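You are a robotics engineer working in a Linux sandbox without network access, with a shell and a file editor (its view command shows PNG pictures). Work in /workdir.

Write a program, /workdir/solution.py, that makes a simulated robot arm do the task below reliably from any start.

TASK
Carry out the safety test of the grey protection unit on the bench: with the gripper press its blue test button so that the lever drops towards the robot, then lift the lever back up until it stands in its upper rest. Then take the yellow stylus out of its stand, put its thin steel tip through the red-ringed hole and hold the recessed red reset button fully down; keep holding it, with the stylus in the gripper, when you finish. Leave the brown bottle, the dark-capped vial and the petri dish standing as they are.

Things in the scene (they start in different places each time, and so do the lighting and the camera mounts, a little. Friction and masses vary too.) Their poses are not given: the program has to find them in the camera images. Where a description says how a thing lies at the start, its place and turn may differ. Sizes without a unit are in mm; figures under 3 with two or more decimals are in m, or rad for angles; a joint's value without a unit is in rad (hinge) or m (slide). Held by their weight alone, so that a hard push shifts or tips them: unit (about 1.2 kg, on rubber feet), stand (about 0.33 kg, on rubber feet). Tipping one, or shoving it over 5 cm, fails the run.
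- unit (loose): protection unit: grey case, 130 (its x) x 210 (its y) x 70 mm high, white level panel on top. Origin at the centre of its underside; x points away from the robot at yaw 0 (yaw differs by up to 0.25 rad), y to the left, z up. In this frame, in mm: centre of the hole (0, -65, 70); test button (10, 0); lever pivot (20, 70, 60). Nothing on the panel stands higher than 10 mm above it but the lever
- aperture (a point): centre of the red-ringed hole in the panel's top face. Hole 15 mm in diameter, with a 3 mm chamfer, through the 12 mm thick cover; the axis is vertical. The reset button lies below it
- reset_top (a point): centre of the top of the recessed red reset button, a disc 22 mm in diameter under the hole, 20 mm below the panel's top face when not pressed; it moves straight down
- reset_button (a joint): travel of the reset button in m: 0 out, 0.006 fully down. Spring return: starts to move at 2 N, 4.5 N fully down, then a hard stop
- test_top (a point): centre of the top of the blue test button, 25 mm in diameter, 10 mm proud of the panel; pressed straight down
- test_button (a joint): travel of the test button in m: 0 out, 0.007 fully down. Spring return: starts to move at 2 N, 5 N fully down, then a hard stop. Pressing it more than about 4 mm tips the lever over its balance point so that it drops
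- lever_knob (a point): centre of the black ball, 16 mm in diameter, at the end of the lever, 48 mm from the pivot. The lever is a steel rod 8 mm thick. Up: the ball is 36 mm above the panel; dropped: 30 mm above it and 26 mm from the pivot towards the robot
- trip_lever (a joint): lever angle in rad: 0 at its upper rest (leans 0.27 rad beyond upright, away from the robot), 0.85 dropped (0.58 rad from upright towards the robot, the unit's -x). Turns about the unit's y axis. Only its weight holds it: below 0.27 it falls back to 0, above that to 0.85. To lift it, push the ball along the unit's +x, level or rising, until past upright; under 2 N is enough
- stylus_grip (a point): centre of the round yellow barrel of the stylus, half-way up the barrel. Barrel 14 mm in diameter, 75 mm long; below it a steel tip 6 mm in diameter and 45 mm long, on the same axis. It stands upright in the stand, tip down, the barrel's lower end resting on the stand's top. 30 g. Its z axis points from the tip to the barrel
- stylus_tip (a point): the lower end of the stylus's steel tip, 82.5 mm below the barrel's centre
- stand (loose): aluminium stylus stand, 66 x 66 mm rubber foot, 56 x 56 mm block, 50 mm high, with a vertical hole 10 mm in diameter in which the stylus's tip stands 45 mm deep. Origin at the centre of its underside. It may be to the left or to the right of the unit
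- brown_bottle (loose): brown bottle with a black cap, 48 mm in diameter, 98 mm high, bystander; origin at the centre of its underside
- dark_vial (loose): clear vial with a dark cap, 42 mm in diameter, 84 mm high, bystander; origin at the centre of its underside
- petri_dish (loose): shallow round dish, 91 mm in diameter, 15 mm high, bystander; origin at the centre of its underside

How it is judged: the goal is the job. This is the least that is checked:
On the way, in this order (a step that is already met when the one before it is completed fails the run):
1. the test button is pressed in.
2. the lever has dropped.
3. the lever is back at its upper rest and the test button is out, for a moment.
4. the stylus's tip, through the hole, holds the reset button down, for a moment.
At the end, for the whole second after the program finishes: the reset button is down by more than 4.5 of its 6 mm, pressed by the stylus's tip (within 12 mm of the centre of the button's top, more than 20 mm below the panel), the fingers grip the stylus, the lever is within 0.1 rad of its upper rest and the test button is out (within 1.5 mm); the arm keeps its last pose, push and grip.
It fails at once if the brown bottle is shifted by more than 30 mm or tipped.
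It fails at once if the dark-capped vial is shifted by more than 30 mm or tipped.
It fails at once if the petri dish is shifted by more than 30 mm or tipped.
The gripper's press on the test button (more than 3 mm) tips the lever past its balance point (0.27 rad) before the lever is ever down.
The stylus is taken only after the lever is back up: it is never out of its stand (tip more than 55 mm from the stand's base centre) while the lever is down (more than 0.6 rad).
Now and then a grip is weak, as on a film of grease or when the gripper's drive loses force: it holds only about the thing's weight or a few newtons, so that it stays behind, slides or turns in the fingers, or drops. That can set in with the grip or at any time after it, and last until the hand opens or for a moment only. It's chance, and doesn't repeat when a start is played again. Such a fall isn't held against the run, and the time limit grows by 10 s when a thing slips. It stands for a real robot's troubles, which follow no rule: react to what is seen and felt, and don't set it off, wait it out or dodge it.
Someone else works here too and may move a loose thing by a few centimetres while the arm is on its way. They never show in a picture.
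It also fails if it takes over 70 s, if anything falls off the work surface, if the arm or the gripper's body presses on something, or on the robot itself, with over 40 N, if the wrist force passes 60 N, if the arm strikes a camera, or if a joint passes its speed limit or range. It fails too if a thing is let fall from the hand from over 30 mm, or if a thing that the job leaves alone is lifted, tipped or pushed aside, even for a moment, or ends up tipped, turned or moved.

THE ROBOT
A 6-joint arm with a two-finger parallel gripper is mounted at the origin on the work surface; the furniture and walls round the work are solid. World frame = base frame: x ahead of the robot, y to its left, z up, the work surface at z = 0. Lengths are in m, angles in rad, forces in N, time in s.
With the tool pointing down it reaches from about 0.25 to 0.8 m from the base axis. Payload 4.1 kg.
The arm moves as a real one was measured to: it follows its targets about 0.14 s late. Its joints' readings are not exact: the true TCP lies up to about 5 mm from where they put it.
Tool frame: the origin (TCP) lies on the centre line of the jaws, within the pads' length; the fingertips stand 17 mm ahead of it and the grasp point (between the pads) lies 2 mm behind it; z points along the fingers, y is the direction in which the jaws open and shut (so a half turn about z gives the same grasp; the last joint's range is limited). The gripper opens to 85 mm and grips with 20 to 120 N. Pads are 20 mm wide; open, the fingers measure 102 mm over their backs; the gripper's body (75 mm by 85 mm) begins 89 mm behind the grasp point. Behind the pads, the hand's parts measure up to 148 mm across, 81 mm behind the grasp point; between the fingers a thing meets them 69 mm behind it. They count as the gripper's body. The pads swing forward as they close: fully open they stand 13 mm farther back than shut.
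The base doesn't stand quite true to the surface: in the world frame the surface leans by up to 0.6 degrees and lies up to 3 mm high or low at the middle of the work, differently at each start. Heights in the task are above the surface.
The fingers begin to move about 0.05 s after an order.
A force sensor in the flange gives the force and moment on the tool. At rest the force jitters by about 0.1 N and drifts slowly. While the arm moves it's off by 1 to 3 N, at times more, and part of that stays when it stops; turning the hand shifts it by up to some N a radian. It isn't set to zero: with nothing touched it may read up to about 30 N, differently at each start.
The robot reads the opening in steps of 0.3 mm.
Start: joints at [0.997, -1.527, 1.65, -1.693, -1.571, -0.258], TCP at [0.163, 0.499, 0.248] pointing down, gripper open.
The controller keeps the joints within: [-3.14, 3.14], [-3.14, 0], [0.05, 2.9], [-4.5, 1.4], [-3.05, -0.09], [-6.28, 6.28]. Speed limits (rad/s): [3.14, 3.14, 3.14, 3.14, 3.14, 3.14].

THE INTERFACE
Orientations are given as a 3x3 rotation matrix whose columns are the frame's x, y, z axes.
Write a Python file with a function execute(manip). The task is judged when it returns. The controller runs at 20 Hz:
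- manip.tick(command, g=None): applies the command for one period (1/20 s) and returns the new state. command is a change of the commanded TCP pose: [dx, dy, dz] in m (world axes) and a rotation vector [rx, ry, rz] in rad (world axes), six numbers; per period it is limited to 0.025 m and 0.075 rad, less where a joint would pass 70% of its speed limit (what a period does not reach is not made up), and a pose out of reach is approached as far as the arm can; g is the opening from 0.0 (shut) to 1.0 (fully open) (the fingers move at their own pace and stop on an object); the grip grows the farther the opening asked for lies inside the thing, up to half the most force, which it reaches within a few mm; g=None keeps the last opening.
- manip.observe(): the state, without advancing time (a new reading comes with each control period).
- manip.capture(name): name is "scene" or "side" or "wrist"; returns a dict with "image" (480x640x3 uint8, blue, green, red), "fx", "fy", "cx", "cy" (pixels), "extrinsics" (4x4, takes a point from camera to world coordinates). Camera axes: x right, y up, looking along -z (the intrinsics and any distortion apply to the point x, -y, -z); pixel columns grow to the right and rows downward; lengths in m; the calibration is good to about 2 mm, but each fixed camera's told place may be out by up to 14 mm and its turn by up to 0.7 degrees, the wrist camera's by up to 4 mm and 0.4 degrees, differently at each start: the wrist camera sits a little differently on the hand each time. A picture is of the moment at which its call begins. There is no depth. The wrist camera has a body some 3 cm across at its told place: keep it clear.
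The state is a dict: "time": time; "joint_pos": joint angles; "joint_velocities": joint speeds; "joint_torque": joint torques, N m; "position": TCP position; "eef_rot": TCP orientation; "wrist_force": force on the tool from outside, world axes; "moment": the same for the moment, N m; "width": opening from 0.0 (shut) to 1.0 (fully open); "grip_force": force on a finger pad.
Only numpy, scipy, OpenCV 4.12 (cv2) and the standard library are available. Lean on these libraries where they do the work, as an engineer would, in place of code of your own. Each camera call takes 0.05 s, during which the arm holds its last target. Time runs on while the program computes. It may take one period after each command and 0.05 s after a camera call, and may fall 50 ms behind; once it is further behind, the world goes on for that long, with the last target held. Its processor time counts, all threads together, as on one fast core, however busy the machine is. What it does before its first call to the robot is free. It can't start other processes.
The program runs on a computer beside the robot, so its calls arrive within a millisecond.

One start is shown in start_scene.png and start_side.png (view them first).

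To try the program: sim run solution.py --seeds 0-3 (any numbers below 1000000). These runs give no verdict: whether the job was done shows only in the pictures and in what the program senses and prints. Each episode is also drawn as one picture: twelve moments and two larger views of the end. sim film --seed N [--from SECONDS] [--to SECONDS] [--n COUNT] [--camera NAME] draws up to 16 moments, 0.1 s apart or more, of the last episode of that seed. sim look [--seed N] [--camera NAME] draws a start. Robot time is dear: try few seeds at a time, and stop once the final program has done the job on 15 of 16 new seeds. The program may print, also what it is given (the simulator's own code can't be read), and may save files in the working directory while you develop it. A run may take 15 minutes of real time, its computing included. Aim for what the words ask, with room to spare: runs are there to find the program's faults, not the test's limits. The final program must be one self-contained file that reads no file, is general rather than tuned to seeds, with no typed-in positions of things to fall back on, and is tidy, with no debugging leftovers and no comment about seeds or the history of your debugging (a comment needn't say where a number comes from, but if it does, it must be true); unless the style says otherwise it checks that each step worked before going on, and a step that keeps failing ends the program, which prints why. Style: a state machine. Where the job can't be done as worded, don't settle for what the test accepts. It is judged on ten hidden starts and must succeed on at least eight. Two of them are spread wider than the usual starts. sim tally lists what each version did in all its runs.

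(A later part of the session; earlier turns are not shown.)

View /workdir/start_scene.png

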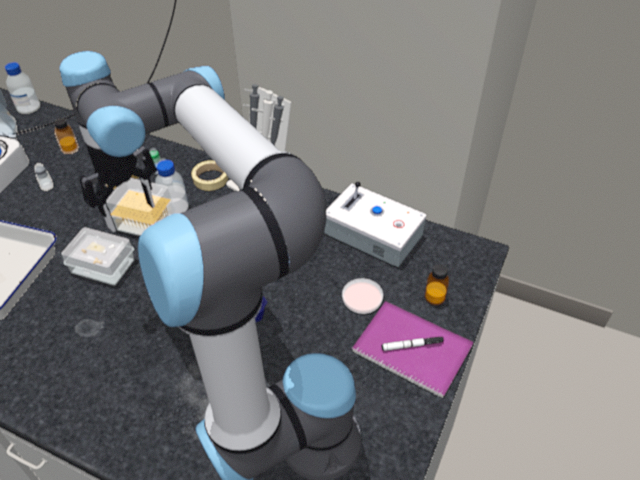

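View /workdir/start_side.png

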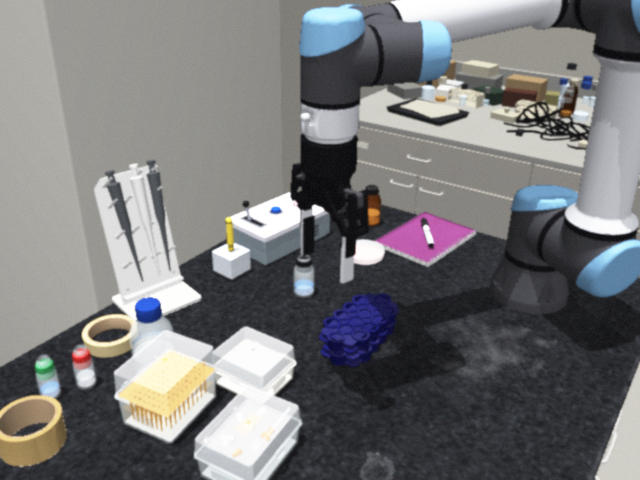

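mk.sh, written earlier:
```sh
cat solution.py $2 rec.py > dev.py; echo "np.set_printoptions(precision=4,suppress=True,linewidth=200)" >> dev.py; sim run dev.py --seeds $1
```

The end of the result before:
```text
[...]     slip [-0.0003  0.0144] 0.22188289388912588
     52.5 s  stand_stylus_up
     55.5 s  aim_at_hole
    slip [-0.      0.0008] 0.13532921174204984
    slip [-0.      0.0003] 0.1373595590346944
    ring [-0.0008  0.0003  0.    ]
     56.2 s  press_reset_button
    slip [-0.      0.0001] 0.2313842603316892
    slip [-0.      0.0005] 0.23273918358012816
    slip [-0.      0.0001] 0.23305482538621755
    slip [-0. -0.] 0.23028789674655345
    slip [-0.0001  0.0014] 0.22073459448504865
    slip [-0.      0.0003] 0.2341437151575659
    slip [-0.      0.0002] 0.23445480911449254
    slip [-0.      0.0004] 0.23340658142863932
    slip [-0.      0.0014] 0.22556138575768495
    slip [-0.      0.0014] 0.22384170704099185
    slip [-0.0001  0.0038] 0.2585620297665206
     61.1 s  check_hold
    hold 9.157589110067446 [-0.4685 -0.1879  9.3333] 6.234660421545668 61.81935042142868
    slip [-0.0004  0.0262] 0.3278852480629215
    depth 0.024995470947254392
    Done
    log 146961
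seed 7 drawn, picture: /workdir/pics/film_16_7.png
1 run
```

```bash
cd /workdir; python3 -c "
import pickle,numpy as np
np.set_printoptions(precision=4,suppress=True)
for c,g,s in pickle.load(open('d/t_146961.pkl','rb')):
    if 36.0<s['time']<37.6 or 49.9<s['time']<51: print(round(s['time'],2),g,s['position'],s['wrist_force'].round(1),round(s['width']*85,1),round(s['grip_force'],1))
print(s['joint_pos'])
"
```

View /workdir/pics/film_16_7.png

```text
36.05 None [0.3955 0.2279 0.0215] [-1.2 -7.6  0.9] 27.4 0.0
36.1 0.0 [0.3955 0.2279 0.0215] [-0.9 -7.8  1.1] 27.4 0.0
36.15 0.0 [0.3954 0.2279 0.0215] [-1.1 -7.9  1. ] 21.1 0.0
36.2 0.0 [0.3954 0.2279 0.0215] [-0.9 -7.8  1. ] 13.9 0.0
36.25 0.0 [0.3955 0.2279 0.0217] [-2.2 -7.   7.1] 7.3 51.8
36.3 0.0 [0.3956 0.228  0.0218] [-1.7 -7.3  4.8] 6.2 61.6
36.35 0.0 [0.3956 0.228  0.0218] [-1.7 -7.2  4.7] 6.2 61.6
36.4 0.0 [0.3957 0.2279 0.0219] [-3.6 -7.5 10.3] 6.2 61.3
36.45 0.0 [0.3956 0.2279 0.0219] [-2.5 -9.   7.2] 6.9 56.8
36.55 None [0.3955 0.2279 0.0217] [-0.8 -7.6  1.8] 12.1 5.9
36.6 None [0.3954 0.2279 0.0218] [-1.4 -7.9  0.6] 12.1 4.8
36.65 None [0.3954 0.2279 0.0223] [-1.5 -8.1  0.2] 12.5 3.8
36.7 None [0.3953 0.2279 0.0237] [-1.2 -7.6 -0. ] 12.5 3.6
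36.75 None [0.3953 0.2278 0.026 ] [-1.4 -8.3  0.6] 12.1 1.1
36.8 None [0.3954 0.2278 0.0291] [-2.  -7.6  2.6] 9.0 2.2
36.85 None [0.3955 0.2279 0.0328] [-2.  -7.8  0.9] 0.7 0.0
36.9 None [0.3954 0.2279 0.0369] [-1.7 -7.4  1. ] 0.0 0.0
36.95 None [0.3954 0.2279 0.0411] [-0.8 -6.7  1.1] 0.0 0.0
37.0 None [0.3955 0.2279 0.0452] [-0.8 -7.2  1.7] 0.0 0.0
37.05 None [0.3955 0.228  0.0489] [-0.5 -8.1  1.5] 0.0 0.0
37.1 None [0.3955 0.228  0.0519] [-0.7 -8.1  1.8] 0.0 0.0
37.15 None [0.3955 0.228  0.0541] [-0.4 -8.   1.4] 0.0 0.0
37.2 None [0.3955 0.228  0.0556] [-0.8 -8.3  1. ] 0.0 0.0
37.25 None [0.3954 0.2279 0.0572] [-1.1 -7.6  0.8] 0.0 0.0
37.3 None [0.3954 0.2279 0.0595] [-1.6 -7.1 -0.2] 0.0 0.0
37.35 None [0.3953 0.2278 0.0631] [ 0.3 -6.9  0.5] 0.0 0.0
37.4 None [0.3953 0.2279 0.068 ] [-0.9 -7.5 -0.3] 0.0 0.0
37.45 None [0.3954 0.2279 0.0743] [-2.4 -7.6 -0.6] 0.0 0.0
37.5 None [0.3954 0.2279 0.0819] [ 0.2 -7.4 -0.8] 0.0 0.0
37.55 None [0.3955 0.2279 0.0906] [-1.7 -8.  -0.5] 0.0 0.0
49.95 None [0.3958 0.2284 0.02  ] [-1.1 -8.   1.3] 27.4 0.0
50.0 None [0.3958 0.2284 0.0207] [-0.8 -8.1  1.6] 27.4 0.0
50.05 None [0.3958 0.2284 0.0212] [-1.2 -8.2  1. ] 27.4 0.0
50.1 None [0.3958 0.2284 0.0213] [-1.  -8.3  1.1] 27.4 0.0
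50.15 None [0.3958 0.2284 0.0215] [-1.1 -8.2  1.1] 27.4 0.0
50.2 0.0 [0.3958 0.2283 0.0215] [-1.1 -8.2  1. ] 27.4 0.0
50.25 0.0 [0.3958 0.2284 0.0215] [-1.1 -8.2  1.2] 21.1 0.0
50.3 0.0 [0.3958 0.2283 0.0215] [-1.  -8.1  1.1] 13.9 0.0
50.35 0.0 [0.3959 0.2284 0.0216] [-1.6 -7.   6.7] 7.3 51.8
50.4 0.0 [0.3959 0.2283 0.0217] [-1.6 -8.   4.8] 6.2 61.7
50.45 0.0 [0.3959 0.2284 0.0217] [-1.4 -7.7  4.7] 6.2 61.7
50.5 0.0 [0.3959 0.2284 0.0217] [-1.3 -7.7  4.8] 6.2 61.7
50.55 0.0 [0.3959 0.2284 0.0218] [-1.3 -7.7  4.6] 6.2 61.7
50.65 None [0.3959 0.2284 0.0218] [-1.2 -7.8  4.4] 6.2 61.6
50.7 None [0.3959 0.2283 0.0219] [-0.8 -7.9  0.8] 6.2 61.4
50.75 None [0.3957 0.2283 0.0224] [-1.1 -7.7 -0.1] 6.2 61.4
50.8 None [0.3957 0.2283 0.0237] [-1.1 -8.   0.1] 6.2 61.4
50.85 None [0.3956 0.2283 0.0259] [-1.4 -7.8  0.7] 6.2 61.4
50.9 None [0.3957 0.2283 0.029 ] [-1.8 -8.5  0.4] 6.2 61.4
50.95 None [0.3957 0.2283 0.0327] [-0.8 -8.  -0. ] 6.2 61.4
[-0.792  -1.3195  1.9591 -1.4775 -0.8962 -5.6774]
```

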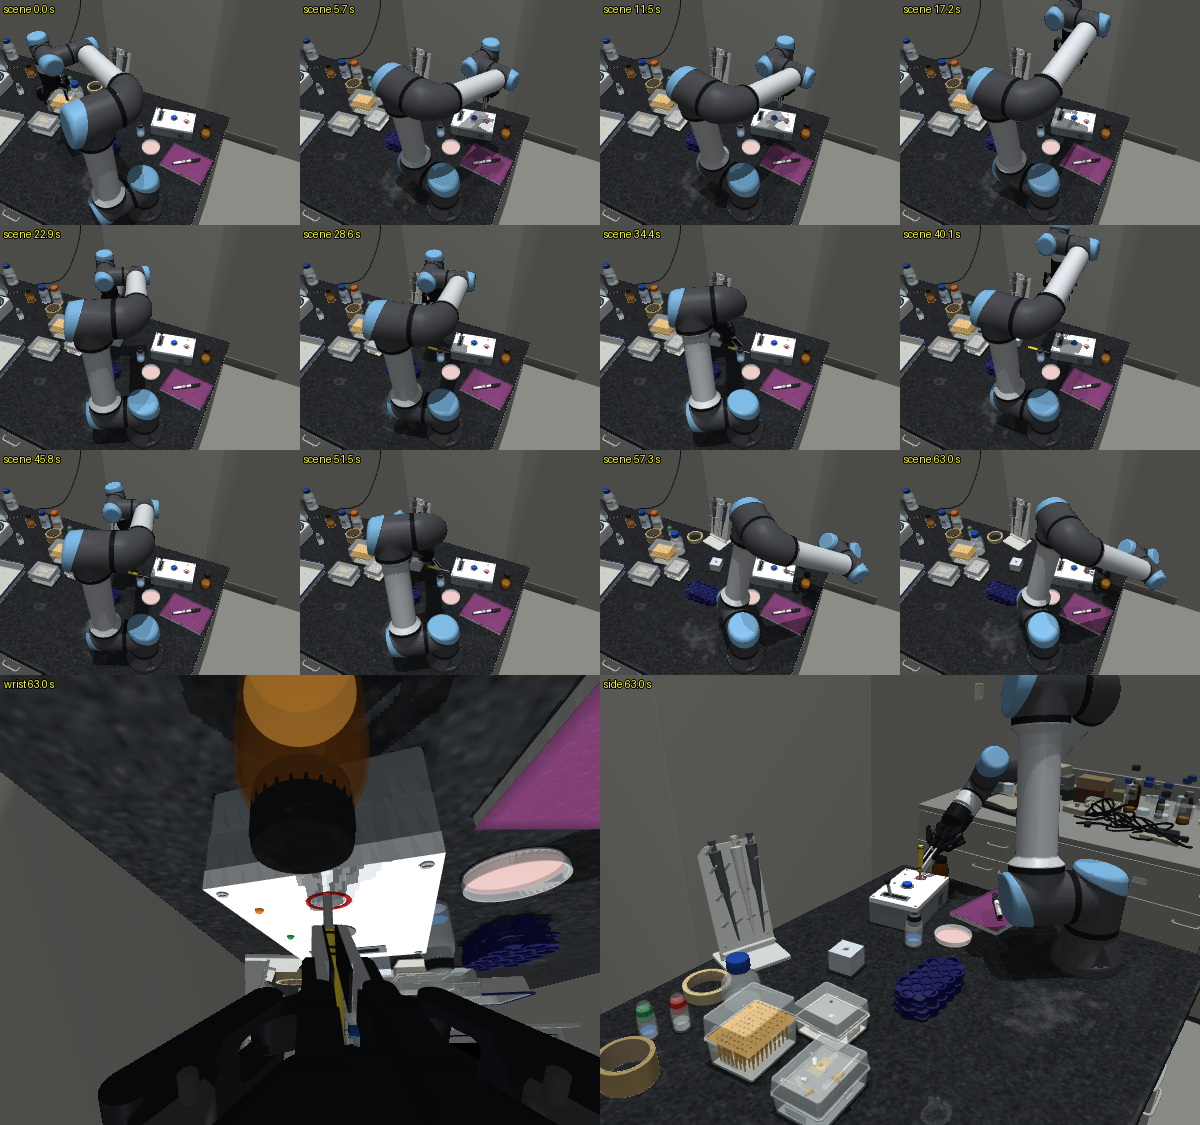

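```bash
cd /workdir; cat > e5.py <<'E'
import ed
from ed import *
rep("ATTEMPTS = 4","ATTEMPTS = 5")
rep('''        self.arm.move(SURVEY_POINTS[self.visits["find_unit"] - 1], np.pi / 2, opening=OPEN, speed=0.45)
        found = find_marks(self.look(), 0.0)
        if found is None:
            return self.setback("the unit is not in sight", self.find_unit)
        self.unit = found[0]
        return self.calibrate_camera
''','''        for point in SURVEY_POINTS:
            self.arm.move(point, np.pi / 2, opening=OPEN, speed=0.45)
            found = find_marks(self.look(), 0.0)
            if found is not None:
                self.unit = found[0]
                return self.calibrate_camera
        raise Failure("can't find the unit")
''')
rep('''        return 0.035 < self.arm.state["width"] < 0.2
''','''        return 0.035 < self.arm.state["width"] < 0.2

    def grip_is_firm(self):
        return self.arm.state["grip_force"] > 20.0
''')
rep('''        self.arm.wait(8, SHUT)
        view = self.look()''','''        self.arm.wait(8, SHUT)
        if self.fingers_on_barrel() and not self.grip_is_firm():
            self.arm.wait(8, AJAR if self.fallen is None else NARROW)
            self.arm.wait(8, SHUT)
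        view = self.look()''')
rep("AJAR if self.fallen is None else NARROW","NARROW")
rep('''            if slip > 0.003 and (lift < 0.03 or abs(self.held[2] - turn) < 0.04):''','''            fits_back = lift < 0.03 or abs(self.held[2] - turn) < 0.04
            if fits_back and (slip > 0.003 or not self.grip_is_firm()):''')
rep("the stylus slips in the fingers","the grip on the stylus is weak")
rep('''        self.arm.settle()
        if self.visits["renew_grip"] > 1:''','''        for _ in range(14):  # lets the button out first, or its spring would throw the stylus up
            if (self.arm.force - self.unloaded)[2] < 1.5:
                break
            self.arm.step(self.arm.target + 0.0005 * UP)
        self.arm.settle()
        if self.visits["renew_grip"] > 1:''')
rep("if load < 7.0 or np","if load < 7.0 or not self.grip_is_firm() or np")
rep('''        """Brings the stylus's tip to a point, with the stylus upright."""''','''        """Brings the stylus's tip to a point, with the stylus as upright as the wall lets the hand hold it."""''')
rep("        lean = self.held[2]\n","        lean = max(self.held[2], min((point[0] + 0.07 - WALL_X) / 0.33, 0.0))\n")
rep('''    def sight_unit(self):
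        """Updates the unit's pose from above it and returns where the lever is."""
        for viewpoint in UNIT_VIEWPOINTS:
            self.arm.move(on_unit(self.unit, viewpoint), self''','''    def sight_unit(self, lowest=0.0):
        """Updates the unit's pose from above it and returns where the lever is."""
        for x, y, z in UNIT_VIEWPOINTS:
            self.arm.move(on_unit(self.unit, (x, y, max(z, lowest))), self''')
rep('''        self.arm.rise(0.22, settle=False)
        self.sight_unit()
''','''        height = CARRY_HEIGHT + np.linalg.norm(self.tip_offset())
        self.arm.rise(height, settle=False)
        self.check_lever(height)
''')
rep('''    def sight_ring(self):''','''    def check_lever(self, lowest):
        if self.sight_unit(lowest) != "up":
            raise Failure("the lever has been knocked down while the stylus was out")

    def sight_ring(self):''')
rep('''        self.posts = [(*self.stand''','''        if lever_position(overview, self.unit) == "down":
            self.check_lever(0.2)
        self.posts = [(*self.stand''')
rep("HOLE) + 0.035 * UP\n","HOLE) + HOVER * UP\n"); rep("HOLE)[2] + 0.035 - self.tip()","HOLE)[2] + HOVER - self.tip()")
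rep("HOLD_FORCE = 9.5\n","HOVER = 0.038\nHOLD_FORCE = 9.5\n")
rep("(0.0, 0.012, -0.012, 0.024, -0.024)","(0.0, -0.012, 0.012, -0.024, 0.024)")
save()
E
python3 e5.py; cat > filt.sh <<'E'
grep -v -E -e '^    (ring|lever|barrel|contrast)' -e '^    slip \[ ?-?0\.(000[0-9]?|001[0-9]?| ) ' -e 'drawn' | cut -c1-170
E
bash mk.sh 8-15 > o1.txt; grep -E '^seed.*ran|peaks|^             [a-z]|Done|Stopped|depth|hold |mount|Error|log|too_low' o1.txt
```

```text
seed 8: ran (36.6 s)
  peaks (forces smoothed over 0.04 s; joint_speed as a share of its limit): {'wrist_N': 13.96, 'joint_speed': 0.39}; upsets: ['unit was moved 16 mm at 5.3 s']
    mount [-0.0145  0.0291  0.0069 -0.0661 -0.0467  0.0789] [ 0.5158  0.0651  0.0045 -0.1144] 6.127694583010111 [4, 4, 4]
             the pictures of the unit disagree
    mount [ 0.0006  0.0018  0.0004 -0.0006 -0.001  -0.0032] [ 0.535   0.0651 -0.0018 -0.2115] 0.2933492699484077 [4, 4, 4]
    too_low -0.0005753091223961171
    hold 8.390085842359968 [-1.3159  0.1365  8.4909] 11.083840749414518 59.37613992020488
    depth 0.028036419371289437
    Done: the stylus holds the reset button down.
    log 147904
seed 9: ran (47.45 s)
  peaks (forces smoothed over 0.04 s; joint_speed as a share of its limit): {'wrist_N': 16.94, 'joint_speed': 0.39}; upsets: ['unit was moved 22 mm at 5.0 s']
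    mount [-0.0308 -0.0405 -0.0093  0.0787 -0.0892  0.0272] [0.5541 0.1865 0.0046 0.1805] 7.542316204686216 [4, 4, 4]
             the pictures of the unit disagree
    mount [-0.0031  0.002   0.0005 -0.0077 -0.0047 -0.0035] [ 0.5345  0.1894 -0.0019  0.1455] 0.7473213725410801 [4, 4, 4]
    too_low -0.0017781695343261905
    hold 8.679201199849372 [-1.282   0.2811  8.6471] 11.083840749414518 59.56872044596821
    depth -0.005800577903640566
             the tip is not on the reset button
    hold 8.347590875217566 [-1.002   0.224   8.3913] 11.083840749414518 59.56547759240493
    depth -0.005673645629940091
             the tip is not on the reset button
    hold 8.39451209872884 [-0.936  -0.0563  8.6064] 11.083840749414518 59.57899814005941
    depth -0.005747289406299705
             the tip is not on the reset button
    hold 8.465130692320251 [-0.8603 -0.0882  8.5006] 11.083840749414518 59.57494280068204
    depth -0.005715514895209495
             the tip is not on the reset button
    hold 8.791397361683284 [-1.3274  0.0665  8.8193] 11.083840749414518 59.6546170162037
    depth -0.005776407691031479
             the tip is not on the reset button
    Stopped: aim_at_hole was tried 5 times; last trouble: the tip is not on the reset button
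    log 148057
seed 10: ran (31.95 s)
  peaks (forces smoothed over 0.04 s; joint_speed as a share of its limit): {'wrist_N': 18.31, 'joint_speed': 0.39}
    mount [ 0.0026  0.0028  0.0007 -0.0004 -0.003  -0.0024] [ 0.4126  0.2069 -0.0034 -0.0588] 0.2620266195346801 [4, 4, 4]
    too_low 0.0032996460661930405
    hold 8.697010581662337 [-1.2962 -0.0204  8.793 ] 11.083840749414518 59.573042867705226
    depth 0.025927338813564793
    Done: the stylus holds the reset button down.
    log 147854
seed 11: ran (30.85 s)
  peaks (forces smoothed over 0.04 s; joint_speed as a share of its limit): {'wrist_N': 15.99, 'joint_speed': 0.39}
    mount [-0.0005  0.0036  0.0009  0.0001  0.0035 -0.0006] [ 0.5165  0.2487 -0.0056 -0.2219] 0.20340409775280932 [4, 4, 4]
    too_low 0.0013451354876722749
    hold 8.359284124824311 [-1.7815 -0.0196  8.3762] 11.083840749414518 59.44449054077268
    depth 0.02800151588318979
    Done: the stylus holds the reset button down.
    log 147853
seed 12: ran (32.2 s)
  peaks (forces smoothed over 0.04 s; joint_speed as a share of its limit): {'wrist_N': 16.86, 'joint_speed': 0.39}
    mount [ 0.001  -0.0007 -0.0002  0.001  -0.0005 -0.0013] [ 0.5454  0.0952  0.003  -0.1482] 0.23526497046691475 [4, 4, 4]
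    too_low -0.00214078212681143
    hold 8.38076549087956 [-2.2521  0.4427  8.312 ] 11.083840749414518 59.454763792455196
    depth 0.026461187804024427
    Done: the stylus holds the reset button down.
    log 148184
seed 13: ran (41.1 s)
  peaks (forces smoothed over 0.04 s; joint_speed as a share of its limit): {'wrist_N': 20.2, 'joint_speed': 0.41}; upsets: ['unit was moved 32 mm at 3.9 s']
    mount [-0.0016  0.0016  0.0004 -0.0054  0.0027 -0.002 ] [ 0.464   0.0594 -0.0007 -0.1096] 0.3108859651363787 [4, 4, 4]
    too_low -0.001544844542501908
             the grip on the stylus is weak
    hold 8.688873268809 [-1.0534  0.3744  8.9156] 11.083840749414518 59.44357446860522
    depth 0.027503986149098616
    Done: the stylus holds the reset button down.
    log 148313
seed 14: ran (30.9 s)
  peaks (forces smoothed over 0.04 s; joint_speed as a share of its limit): {'wrist_N': 16.63, 'joint_speed': 0.39}
    mount [-0.0019  0.0031  0.0007 -0.0037 -0.0054 -0.0039] [ 0.5105  0.1572 -0.0004  0.189 ] 0.5325659755604022 [4, 4, 4]
    too_low -0.0008257419521274928
    hold 8.3610967152989 [-1.1756 -0.1924  8.5003] 11.083840749414518 59.3019227636978
    depth 0.02849993282467543
    Done: the stylus holds the reset button down.
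    log 148201
seed 15: ran (32.25 s)
  peaks (forces smoothed over 0.04 s; joint_speed as a share of its limit): {'wrist_N': 12.9, 'joint_speed': 0.39}
    mount [ 0.0026  0.0003  0.0001  0.0025 -0.0059 -0.0038] [ 0.5575  0.2518 -0.001  -0.1163] 0.38477422287667196 [4, 4, 4]
    too_low -0.0025210571078990163
    hold 8.159698317657803 [-1.2181 -0.4465  8.3374] 11.083840749414518 59.27120959851891
    depth 0.028416381767773752
    Done: the stylus holds the reset button down.
    log 148401
```

```bash
cd /workdir; sed -n '/^seed 9: ran/,/back_off/p' o1.txt | cut -c1-200 | sed -n '/find_stylus/,$p'; sed -n '/^seed 13: ran/,/carry/p' o1.txt | cut -c1-120| sed -n '/find_stylus/,$p'; python3 -c "
import pickle
sh=pickle.load(open('d/s_148057.pkl','rb')); print([(i,round(c['st']['time'],1)) for i,c in enumerate(sh)][12:32])"; python3 crop.py d/s_148057.pkl 16,17,18,19,20,21,23,-1
```

View /workdir/m.png

```text
     20.7 s  find_stylus
    barrel [ 0.508  -0.0098  0.0837] [-0.041  -0.0278 -0.9988] 0.27344669475925115
     22.1 s  grip_stylus
    barrel [ 0.5071 -0.0111  0.0839] [-0.0412 -0.0298 -0.9987] 0.27790184826310665
    barrel [ 0.5066 -0.0118  0.084 ] [-0.0457 -0.0304 -0.9985] 0.17359985082806398
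    grip [ 0.0004 -0.0081  0.0452] [ 2.4  1.9  1.8  1.4  0.8  0.2 -0.1 -0.6  0.1  0.7  1.8  3.2  3.1  1.3  0.1 -0.3 -1.  -0.8 -0.6 -0.2  0.2  0.2  0.4  1.5] -0.7709665600095263 11.083840749414518 58.3
     25.4 s  draw_stylus
    slip [-0.0003 -0.0079] 0.1528728613136592
    slip [-0.0002 -0.008 ] 0.20131979084344995
     27.3 s  carry_stylus
     28.4 s  aim_at_hole
    slip [-0.0137 -0.1785] 3.183685441996713
    slip [-0.009  -0.1352] 2.1667490168166
    slip [-0.0091 -0.1328] 2.196446714704377
    ring [-0.0016 -0.0007  0.    ]
     29.6 s  press_reset_button
    slip [-0.0091 -0.1316] 2.1491013435327284
     31.5 s  check_hold
    hold 8.679201199849372 [-1.282   0.2811  8.6471] 11.083840749414518 59.56872044596821
    slip [-0.0091 -0.1316] 2.1286936588507355
    depth -0.005800577903640566
             the tip is not on the reset button
     31.9 s  back_off
     17.0 s  find_stylus
    barrel [0.4777 0.2927 0.0853] [-0.0337  0.05   -0.9982] 0.16166015686308555
     18.4 s  grip_stylus
    barrel [0.4783 0.2909 0.0848] [-0.034   0.0524 -0.998 ] 0.19463367688814368
    barrel [0.4782 0.2903 0.0859] [-0.0344  0.054  -0.9979] 0.1635899631309133
    grip [ 0.0004 -0.0091  0.0011] [-0.5 -0.3 -1.  -0.5 -1.  -0.3  0.2  0.1  0.2  1.5  2.7  4.7  5.2  3.3  1.7  0.4 -0.2
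     21.8 s  draw_stylus
    slip [ 0.0002 -0.0003] 0.125402523550096
    slip [ 0.0003 -0.0065] 0.4904735824681848
             the grip on the stylus is weak
     26.2 s  release_in_stand
     27.1 s  grip_stylus
    barrel [0.4719 0.2962 0.0851] [ 0.0734 -0.0617 -0.9954] 0.1208817230388967
    barrel [0.472  0.2964 0.0847] [ 0.0743 -0.0607 -0.9954] 0.18963149260812884
    barrel [0.4716 0.2955 0.0862] [ 0.0782 -0.0578 -0.9953] 0.23622088764731797
    grip [ 0.0008 -0.0094 -0.037 ] [ 0.2  0.5 -0.2 -0.5 -1.1 -0.4 -0.3 -0.6 -0.6  0.7  1.9  3.2  5.   2.9  1.4  0.5  0.5
     29.9 s  draw_stylus
    slip [-0. -0.] 0.12093035333927
    slip [ 0.0003 -0.0026] 0.29737841680404375
     31.8 s  carry_stylus
[(12, 20.7), (13, 22.1), (14, 23.5), (15, 24.9), (16, 25.4), (17, 26.1), (18, 27.3), (19, 28.4), (20, 29.1), (21, 29.6), (22, 29.6), (23, 30.9), (24, 31.9), (25, 33.0), (26, 33.0), (27, 34.2), (28, 35.3), (29, 36.2), (30, 36.2), (31, 37.5)]
```

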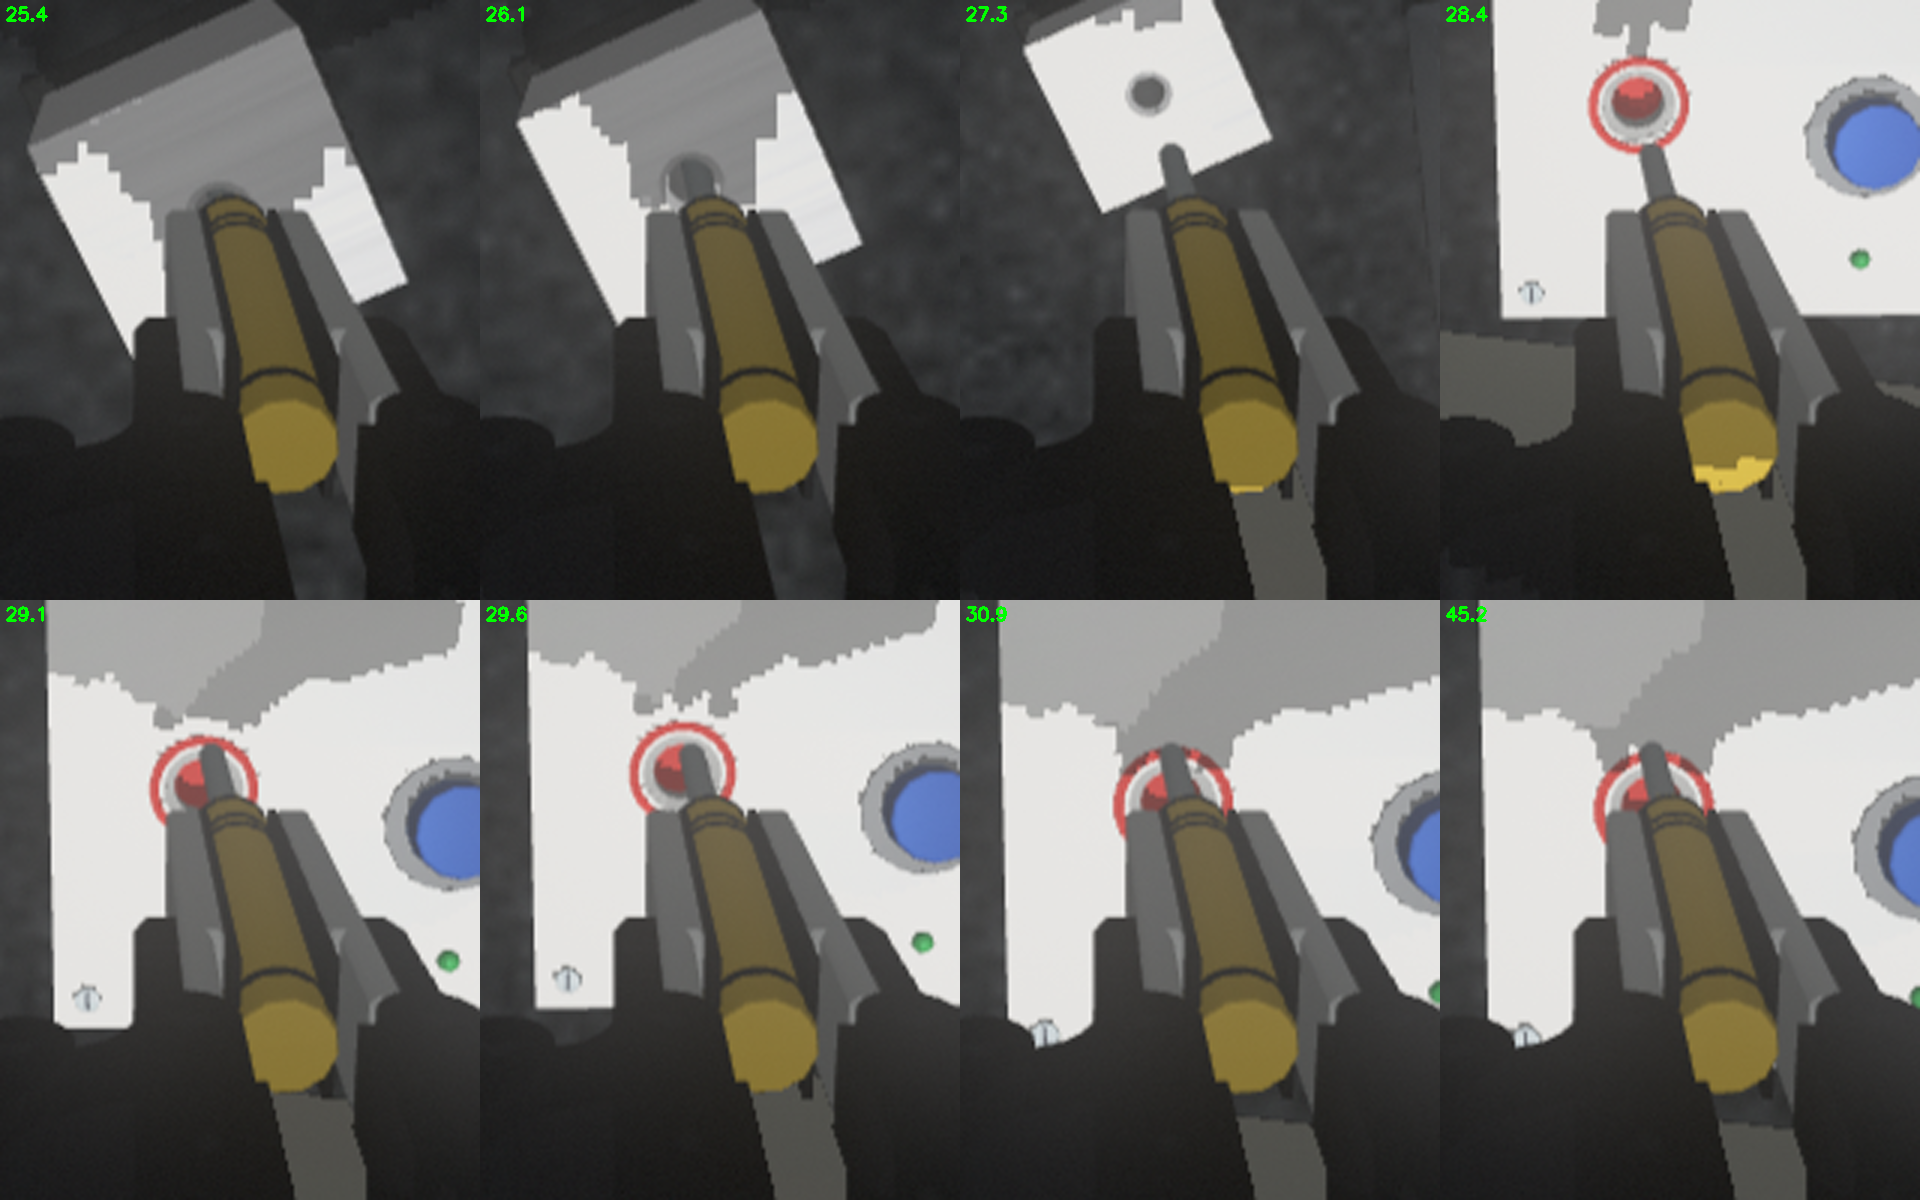

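```bash
cd /workdir; cat > a2.py <<'E'
import pickle,cv2,numpy as np,glob
from solution import *
np.set_printoptions(linewidth=200)
for f in sorted(glob.glob('d/s_*.pkl')):
    sh=[c for c in pickle.load(open(f,'rb')) if c['tag']=='wrist' and .11<c['st']['width']<.15]
    if not sh: continue
    px=[]
    for c in sh:
        hsv=cv2.cvtColor(c['image'],cv2.COLOR_BGR2HSV); b=c['image'].astype(int)
        r=hsv[292:312,360:365].reshape(-1,3); d=(b[292:312,360:365,1]-b[292:312,360:365,0]); px.append(np.r_[np.median(r,0),np.median(d)])
    px=np.array(px); print(f,px.min(0),px.max(0))
c=pickle.load(open('d/s_148057.pkl','rb'))[21]; hsv=cv2.cvtColor(c['image'],cv2.COLOR_BGR2HSV)
print(np.array([hsv[r,int(358+(r-266)*.17)] for r in range(260,372,3)]).T)
E
python3 a2.py
```

```text
d/s_136566.pkl [ 26. 158. 122.  65.] [ 26. 159. 125.  67.]
d/s_138857.pkl [ 25. 158.  90.  47.] [ 25. 161. 172.  88.]
d/s_139948.pkl [ 24.  134.  122.   54.5] [ 24. 153. 130.  59.]
d/s_140272.pkl [ 24. 159. 104.  52.] [ 24. 162. 184.  91.]
d/s_140294.pkl [ 23. 125. 101.  39.] [ 24. 140. 138.  60.]
d/s_140299.pkl [ 24. 159. 144.  73.] [ 24. 159. 145.  73.]
d/s_143342.pkl [ 24.  151.5  73.5  35. ] [ 24. 162. 144.  73.]
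d/s_144456.pkl [ 24. 165. 109.  56.] [ 24. 165. 143.  74.]
d/s_144964.pkl [ 24. 159.  91.  46.] [ 24. 163. 209. 104.]
d/s_146156.pkl [ 24.  159.   91.5  46. ] [ 24. 163. 209. 104.]
d/s_146961.pkl [ 24.  159.   91.5  46. ] [ 24. 163. 209. 104.]
d/s_147853.pkl [ 25. 161. 115.  61.] [ 25.  162.5 134.   71. ]
d/s_147854.pkl [ 25. 162. 131.  70.] [ 25. 162. 147.  78.]
d/s_147904.pkl [ 23.  164.  106.5  53. ] [ 23. 166. 107.  53.]
d/s_148057.pkl [22.  98.5 99.  30. ] [ 23. 133. 110.  39.]
d/s_148184.pkl [ 25. 160.  97.  51.] [ 25.  161.5 142.   74. ]
d/s_148201.pkl [ 22. 132. 107.  41.] [ 23. 154. 155.  67.]
d/s_148313.pkl [ 23. 140. 110.  48.] [ 23. 155. 119.  54.]
d/s_148401.pkl [ 23.  113.5 101.   37. ] [ 24.  143.  185.   68.5]
[[  0  90  20  22  21  20  22  22  22  21  22  22  22  22  22  22  23  23  23  22  23  20  23  23  22  23  23  23  23  23  23  23  23  23  23  30  30  30]
 [  0   3  58  86  62  65  89  91  93  93  93  98  99  97 101 103 104 107 108 111 112  57 117 123 123 143 146 148 148 151 151 153 154 154 154  16  16  16]
 [101 100  97 115  98  98 114 112 113 112 112 112 111 110 109 109 108 107 106 106 105  67 105 104 104 137 138 138 138 137 137 137 136 136 136  81  82  81]]
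```

```bash
cd /workdir; cat > a3.py <<'E'
import pickle,cv2,numpy as np,glob
import solution as S
from solution import *
np.set_printoptions(linewidth=200,precision=1,suppress=True)
sets={'old':[((20,86,40),(33,255,255))],'new':[((18,86,40),(33,255,255)),((18,70,95),(33,255,255)),((18,58,125),(33,255,255))]}
for f in sorted(glob.glob('d/s_14[078]*.pkl'))+['d/s_139948.pkl','d/s_138857.pkl']:
    al=[c for c in pickle.load(open(f,'rb')) if c['tag']=='wrist']
    sh=[c for c in al if .11<c['st']['width']<.15]
    o=[]
    for k,v in sets.items():
        S.COLOURS['yellow']=v
        ol=np.array([View(c,np.zeros(6)).barrel_outlines()[0] for c in sh]); o.append((k,float(np.abs(ol-ol[0]).max().round(1))))
    # saturation of big yellowish background areas
    m=0
    for c in al:
        hsv=cv2.cvtColor(cv2.medianBlur(c['image'],5),cv2.COLOR_BGR2HSV); s=np.where((hsv[...,0]>17)&(hsv[...,0]<36)&(hsv[...,2]>70),hsv[...,1],0).astype(np.uint8)
        if c['st']['position'][2]<.2 and c['st']['position'][1]<.25: m=max(m,cv2.erode(s,np.ones((45,45))).max())
    print(f,o,m)
E
python3 a3.py
```

```text
d/s_140272.pkl [('old', 1.0), ('new', 1.0)] 21
d/s_140294.pkl [('old', 1.0), ('new', 1.0)] 16
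d/s_140299.pkl [('old', 1.0), ('new', 1.0)] 23
d/s_147853.pkl [('old', 0.7), ('new', 0.7)] 19
d/s_147854.pkl [('old', 1.0), ('new', 1.0)] 26
d/s_147904.pkl [('old', 1.0), ('new', 1.0)] 29
d/s_148057.pkl [('old', 13.1), ('new', 10.0)] 19
d/s_148184.pkl [('old', 1.2), ('new', 254.0)] 13
d/s_148201.pkl [('old', 1.0), ('new', 1.0)] 23
d/s_148313.pkl [('old', 4.1), ('new', 4.0)] 17
d/s_148401.pkl [('old', 1.0), ('new', 378.3)] 18
d/s_139948.pkl [('old', 1.0), ('new', 1.0)] 25
d/s_138857.pkl [('old', 1.0), ('new', 1.0)] 18
```

```bash
cd /workdir; cat > a4.py <<'E'
import pickle,cv2,numpy as np,glob
import solution as S
from solution import *
np.set_printoptions(linewidth=200,precision=1,suppress=True)
S.COLOURS['yellow']=[((17,86,40),(33,255,255)),((17,52,70),(33,255,255))]
for f in sorted(glob.glob('d/s_14[078]*.pkl'))+['d/s_139948.pkl','d/s_138857.pkl']:
    sh=[c for c in pickle.load(open(f,'rb')) if .11<c['st']['width']<.15]
    ol=np.array([min(View(c,np.zeros(6)).barrel_outlines(),key=lambda o:np.linalg.norm(outline_middle(o)-[365,315])) for c in sh]); d=np.abs(ol-ol[0]).max(1); print(f,d.max(),d.argmax())
    if '148057' in f or '148313' in f: print(d)
c=pickle.load(open('d/s_148057.pkl','rb'))[19]; hsv=cv2.cvtColor(c['image'],cv2.COLOR_BGR2HSV)
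print(np.array([hsv[r,int(358+(r-266)*.17)] for r in range(262,292,1)]).T)
E
python3 a4.py
```

```text
d/s_140272.pkl 1.0 4
d/s_140294.pkl 1.0 4
d/s_140299.pkl 1.0 1
d/s_147853.pkl 1.0 9
d/s_147854.pkl 1.0 3
d/s_147904.pkl 1.0 1
d/s_148057.pkl 0.9659258262890944 3
[0.  0.  0.3 1.  1.  1.  1.  1.  0.7 1.  1.  1.  0.7 1.  1.  1.  0.7 1.  1.  1.  0.7 1.  1.  1.  0.7]
d/s_148184.pkl 1.48356391649412 2
d/s_148201.pkl 1.4142135623731065 15
d/s_148313.pkl 4.0 5
[0.  0.5 1.3 3.  3.2 4.  3.2 3.2 3.2 3.2 3.2 3.2 3.2 3.2 3.2 3.2 3.  4.  4.  4.  3.4]
d/s_148401.pkl 3.7320508075688963 2
d/s_139948.pkl 1.0 2
d/s_138857.pkl 1.2940952255125922 1
[[  0  90  30  10  20  21  22  21  20  12  20  21  18  21  21  21  21  22  21  22  21  21  21  22  22  22  21  22  21  22]
 [  0   3   3   9  54  78  80  82  61  16  61  59  30  65  81  83  85  84  87  83  87  87  87  90  90  87  88  90  90  91]
 [101 101  95  84  99 115 115 115 100  80 100  99  84 102 113 113 114 112 112 111 111 111 112 111 111 111 110 110 110 109]]
```

```bash
cd /workdir; sed -i 's/((17,/((19,/g' a4.py; python3 a4.py | grep pkl; python3 - <<'E'
import pickle,cv2,numpy as np
sh=[c for c in pickle.load(open('d/s_148401.pkl','rb')) if .11<c['st']['width']<.15]
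o=[]
for c in sh[:4]:
    hsv=cv2.cvtColor(c['image'],cv2.COLOR_BGR2HSV); m=cv2.inRange(hsv,(19,86,40),(33,255,255))|cv2.inRange(hsv,(19,52,70),(33,255,255))
    o.append(cv2.resize(np.vstack([c['image'][240:390,310:430],cv2.cvtColor(m[240:390,310:430],8)]),None,fx=3,fy=3,interpolation=0))
cv2.imwrite('m.png',np.hstack(o))
E
```

View /workdir/m.png

```text
d/s_140272.pkl 1.0 4
d/s_140294.pkl 1.0 4
d/s_140299.pkl 1.0 1
d/s_147853.pkl 1.0 9
d/s_147854.pkl 1.0 3
d/s_147904.pkl 1.0 1
d/s_148057.pkl 0.9659258262890944 3
d/s_148184.pkl 1.48356391649412 2
d/s_148201.pkl 1.4142135623731065 15
d/s_148313.pkl 4.0 5
d/s_148401.pkl 3.7320508075688963 2
d/s_139948.pkl 1.0 2
d/s_138857.pkl 1.2940952255125922 1
```

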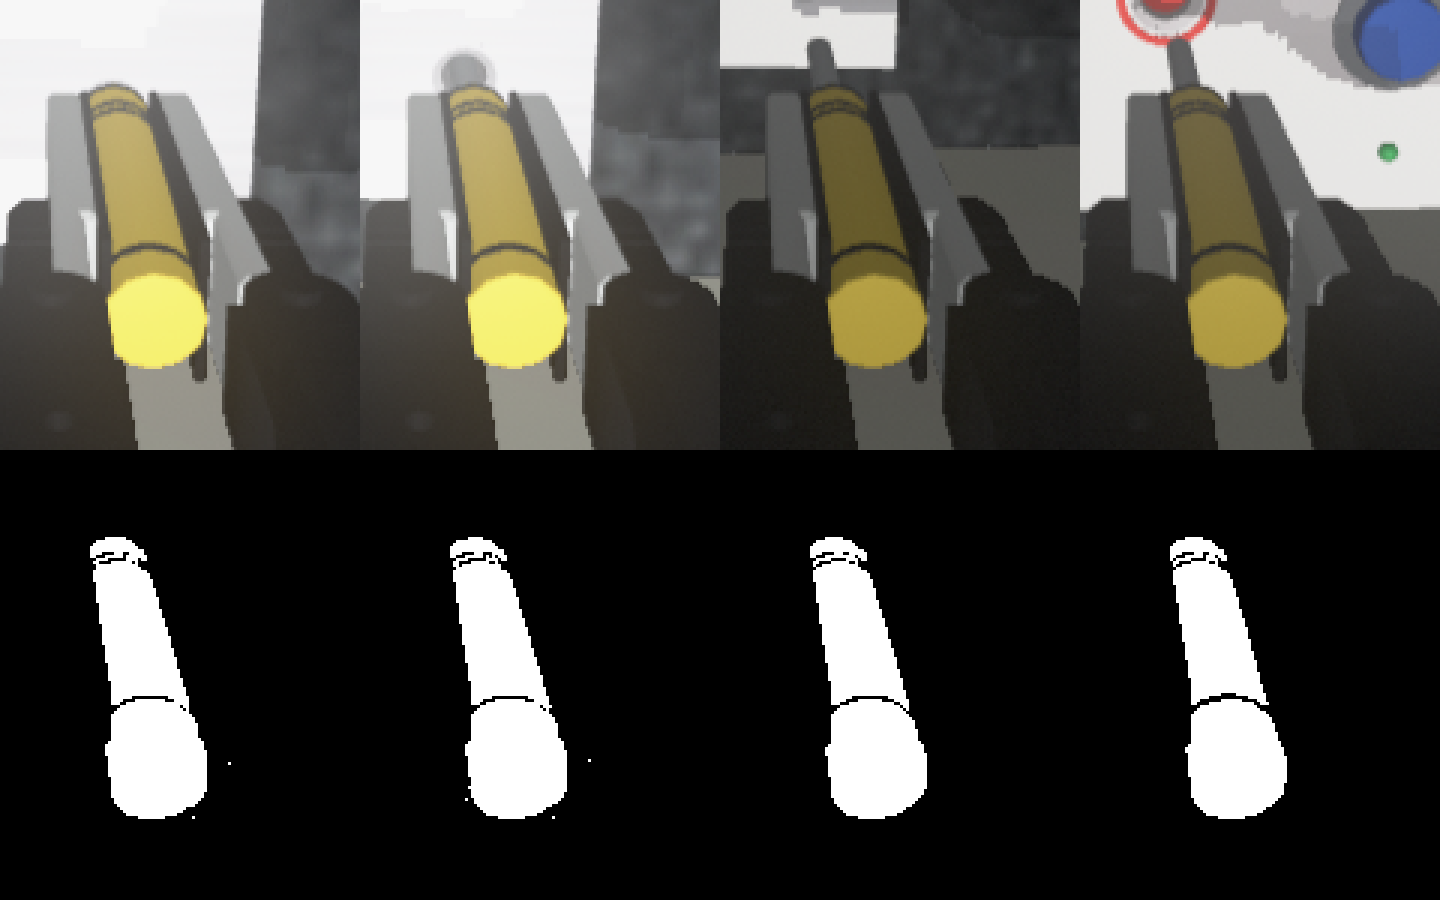

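```bash
cd /workdir; cat > e6.py <<'E'
import ed
from ed import *
rep('''    "yellow": [((20, 86, 40), (33, 255, 255))],''','''    "yellow": [((19, saturation, value), (33, 255, 255)) for saturation, value in ((110, 45), (86, 68), (68, 90), (54, 120))],''')
rep("# Lower and upper HSV bounds.","# Lower and upper HSV bounds. Glare makes the barrel paler and brighter.")
rep("bridge=5","bridge=9")
rep("0.65 * max(up, down)","0.75 * max(up, down)")
rep("error > 1.5 or np.linalg.norm(mount","error > 2.0 or np.linalg.norm(mount")
rep("        self.visits = Counter()\n","        self.misses = 0           # times the tip landed beside the hole\n        self.visits = Counter()\n")
rep("    def move_tip(",'''    def aim_point(self):
        """The hole; after a miss, a little before or behind it, the way in which the camera judges worst."""
        trim = (0.0, -0.009, 0.009)[self.misses % 3]
        return on_unit(self.unit, HOLE) + trim * hand_rotation(self.arm.yaw, 0.0)[:, 0]

    def move_tip(''')
rep("hover = on_unit(self.unit, HOLE) + HOVER * UP","hover = self.aim_point() + HOVER * UP")
rep('''        hole = on_unit(self.unit, HOLE)
        if not self.move_tip(hole + 0.008 * UP, speed=0.1, limit=7.0):
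''','''        hole = self.aim_point()
        if not self.move_tip(hole + 0.008 * UP, speed=0.1, limit=7.0):
            self.misses += 1
''')
rep('''        if not self.tip_on_button():
''','''        if not self.tip_on_button():
            self.misses += 1
''')
rep('''        self.arm.wait(8, SHUT)
        if self.fingers_on''','''        self.misses = 0
        self.arm.wait(8, SHUT)
        if self.fingers_on''')
save()
E
python3 e6.py; sed -i "/^S.COLOURS/d" a4.py; python3 a4.py | grep pkl
(echo DROP=14; cat xd.py) > x.py;  bash mk.sh 9-11 x.py > o2.txt; sed -n '/^seed.*ran/,+1p;/carry_stylus/,/log /p' o2.txt | bash filt.sh | grep -v '^     \[' 
```

```text
d/s_140272.pkl 1.0 4
d/s_140294.pkl 1.0 4
d/s_140299.pkl 1.0 1
d/s_147853.pkl 0.5 3
d/s_147854.pkl 1.2247448713915787 9
d/s_147904.pkl 1.0 17
d/s_148057.pkl 1.098076211353316 17
d/s_148184.pkl 1.2247448713915787 2
d/s_148201.pkl 1.0 1
d/s_148313.pkl 4.0 5
d/s_148401.pkl 0.7071067811865417 17
d/s_139948.pkl 0.5176380902050255 4
d/s_138857.pkl 1.0 1
     27.2 s  carry_stylus
    dropped at [0.5443 0.1249 0.1913]
     28.3 s  aim_at_hole
    slip [ 0.0551 -0.0056] 1.5920569031037142
    slip [0.0437 0.0967] 19.223215989816648
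             the stylus has fallen
     29.1 s  find_stylus
    posts [[ 0.5067 -0.0118  0.042   0.0464]
    posts [[ 0.5067 -0.0118  0.042   0.0464]
    posts [[ 0.5067 -0.0118  0.042   0.0464]
     40.1 s  pick_up_stylus
    plan (array([0.5661, 0.1623, 0.1083]), array([-0.3059, -0.5571, -0.772 ])) [0.5661 0.1623 0.1083] 4.2102162190564485 -0.0
    grip [0.     0.0001 0.6888] [ 1.6  2.2  1.8  1.5  1.2  0.5  0.9  4.3  8.8 13.3 17.1 16.8  0.9  0.6 -0.5 -1.1 -1.4 -1.3 -1.8 -1.8 -1.5 -0.9 -0.2  0.2] -1.7845849098100
     45.2 s  stand_stylus_up
     46.9 s  aim_at_hole
    slip [-0.0037  0.1983] 4.6830571311778755
    slip [-0.0067  0.3085] 6.042853433876343
    slip [-0.0065  0.3044] 6.077920065750951
             the hole is not where it was
     57.0 s  aim_at_hole
    slip [0.0037 0.0518] 3.640929840952196
    slip [0.0037 0.0445] 0.550983172342364
    slip [0.0037 0.0469] 0.4628164161948283
             the hole is not where it was
     65.7 s  aim_at_hole
    slip [0.0036 0.0337] 1.4766685428965254
    slip [0.0037 0.0476] 2.7350371394787287
    slip [0.0037 0.0337] 0.37567230378666117
             the hole is not where it was
     74.5 s  aim_at_hole
    slip [0.003 0.062] 2.733382487161131
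    slip [0.0028 0.0875] 2.677513305849351
    slip [0.0039 0.039 ] 1.427498251781228
    slip [0.0037 0.0478] 2.692791732046268
seed 10: ran (65.1 s)
seed 10: ran (65.1 s)
  peaks (forces smoothed over 0.04 s; joint_speed as a share of its limit): {'wrist_N': 21.76, 'joint_speed': 0.48}
  peaks (forces smoothed over 0.04 s; joint_speed as a share of its limit): {'wrist_N': 21.76, 'joint_speed': 0.48}
  printed:
      0.0 s  find_unit
      2.2 s  calibrate_camera
    mount [ 0.0026  0.0028  0.0007 -0.0004 -0.003  -0.0024] [ 0.4126  0.2069 -0.0034 -0.0588] 0.2620266195346801 [4, 4, 4]
      6.1 s  press_test_button
    too_low 0.0032996460661930405
     10.8 s  lift_lever
     15.6 s  find_stylus
     18.1 s  grip_stylus
    grip [ 0.0005 -0.0086  0.0086] [-0.7 -1.1 -0.9 -0.9 -0.8 -0.8  0.5  0.5  0.4  1.   2.   3.3  4.8  2.9  1.5  0.8  0.7  0.4 -0.  -0.2 -0.3 -0.2 -0.7 -0.8] 0.40091081189
     21.3 s  draw_stylus
     23.2 s  carry_stylus
    dropped at [0.4237 0.1314 0.1939]
     24.6 s  aim_at_hole
    slip [0.0855 0.5883] 8.792824124764707
             the stylus has fallen
     24.6 s  find_stylus
    posts [[ 0.5718  0.0169  0.042   0.0499]
     28.1 s  pick_up_stylus
    plan (array([0.3777, 0.1451, 0.0774]), array([ 0.9345, -0.356 , -0.    ])) [0.382  0.1435 0.0926] -0.363946847862444 -0.3
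    surface 0.08825810702111703 0.0895747710871918
    grip [-0.0082  0.0112  1.2708] [-0.7 -0.3  0.   0.4  0.7  1.3  3.1  6.6 11.2 15.6 19.  21.4  1.   1.1  1.   0.9  0.6 -0.  -0.1  0.1  0.3  0.3  0.2  0.1] -0.0547016497
     38.0 s  regrip_on_panel
    surface 0.08867192434951203 0.09017477325741792
    grip [-0.0057  0.0127  0.821 ] [-0.1  0.2  0.6  0.9  0.8  0.5  1.6  5.5 10.3 14.6 17.9 19.8  1.2  1.4  1.8  2.2  1.9  1.6  1.4  1.2  1.7  1.1  0.5  0.2] 1.38089962740
     45.9 s  stand_stylus_up
     48.8 s  aim_at_hole
     49.5 s  press_reset_button
     51.9 s  check_hold
    hold 8.717515200010407 [-0.5593 -0.5714  8.8283] 6.234660421545668 61.59128934144974
    depth -0.0014176485167177316
             the tip is not on the reset button
     52.3 s  back_off
     53.3 s  aim_at_hole
     53.9 s  press_reset_button
     56.2 s  check_hold
    hold 8.847091612801162 [-0.4649 -0.7192  8.9195] 6.234660421545668 61.61710470914841
    depth -0.0017201138798822735
             the tip is not on the reset button
     56.7 s  back_off
     57.7 s  aim_at_hole
     58.4 s  press_reset_button
    slip [-0.0024  0.0769] 2.4596825021909097
    slip [-0.003   0.1029] 2.7040172089016523
     63.2 s  check_hold
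    hold 8.971125487922851 [-0.1871 -0.163   9.0887] 6.234660421545668 61.5870675444603
    slip [-0.0029  0.0938] 2.5810878718275876
    depth 0.022789919150657603
    Done
    log 149900
seed 11: ran (30.85 s)
  peaks (forces smoothed over 0.04 s; joint_speed as a share of its limit): {'wrist_N': 15.99, 'joint_speed': 0.39}
     22.1 s  carry_stylus
    dropped at [0.5019 0.1819 0.1897]
     23.4 s  aim_at_hole
    slip [0.0484 0.0133] 2.9252686883296377
    slip [0.0484 0.0096] 2.9626418706130515
     24.1 s  press_reset_button
    slip [0.0484 0.0095] 2.966335799600966
    slip [0.0484 0.0096] 2.9658056282488947
    slip [0.0485 0.0094] 2.9732122876676734
    slip [0.0484 0.0133] 2.8993088508085108
    slip [0.0485 0.0094] 2.9312127470447678
    slip [0.0485 0.0094] 2.920032007069725
    slip [0.0485 0.0094] 2.9358341619426205
    slip [0.0485 0.0092] 2.900803098441442
    slip [0.0484 0.0133] 2.8175431593056146
    slip [0.0485 0.0135] 2.922088436424396
     29.0 s  check_hold
    hold 7.930934726785493 [-0.7954  0.3808  8.0485] 6.927400468384075 61.755166947841644
    slip [0.0484 0.0167] 2.9343799190881246
    depth 0.024781681861017715
    Done
    log 149563
```

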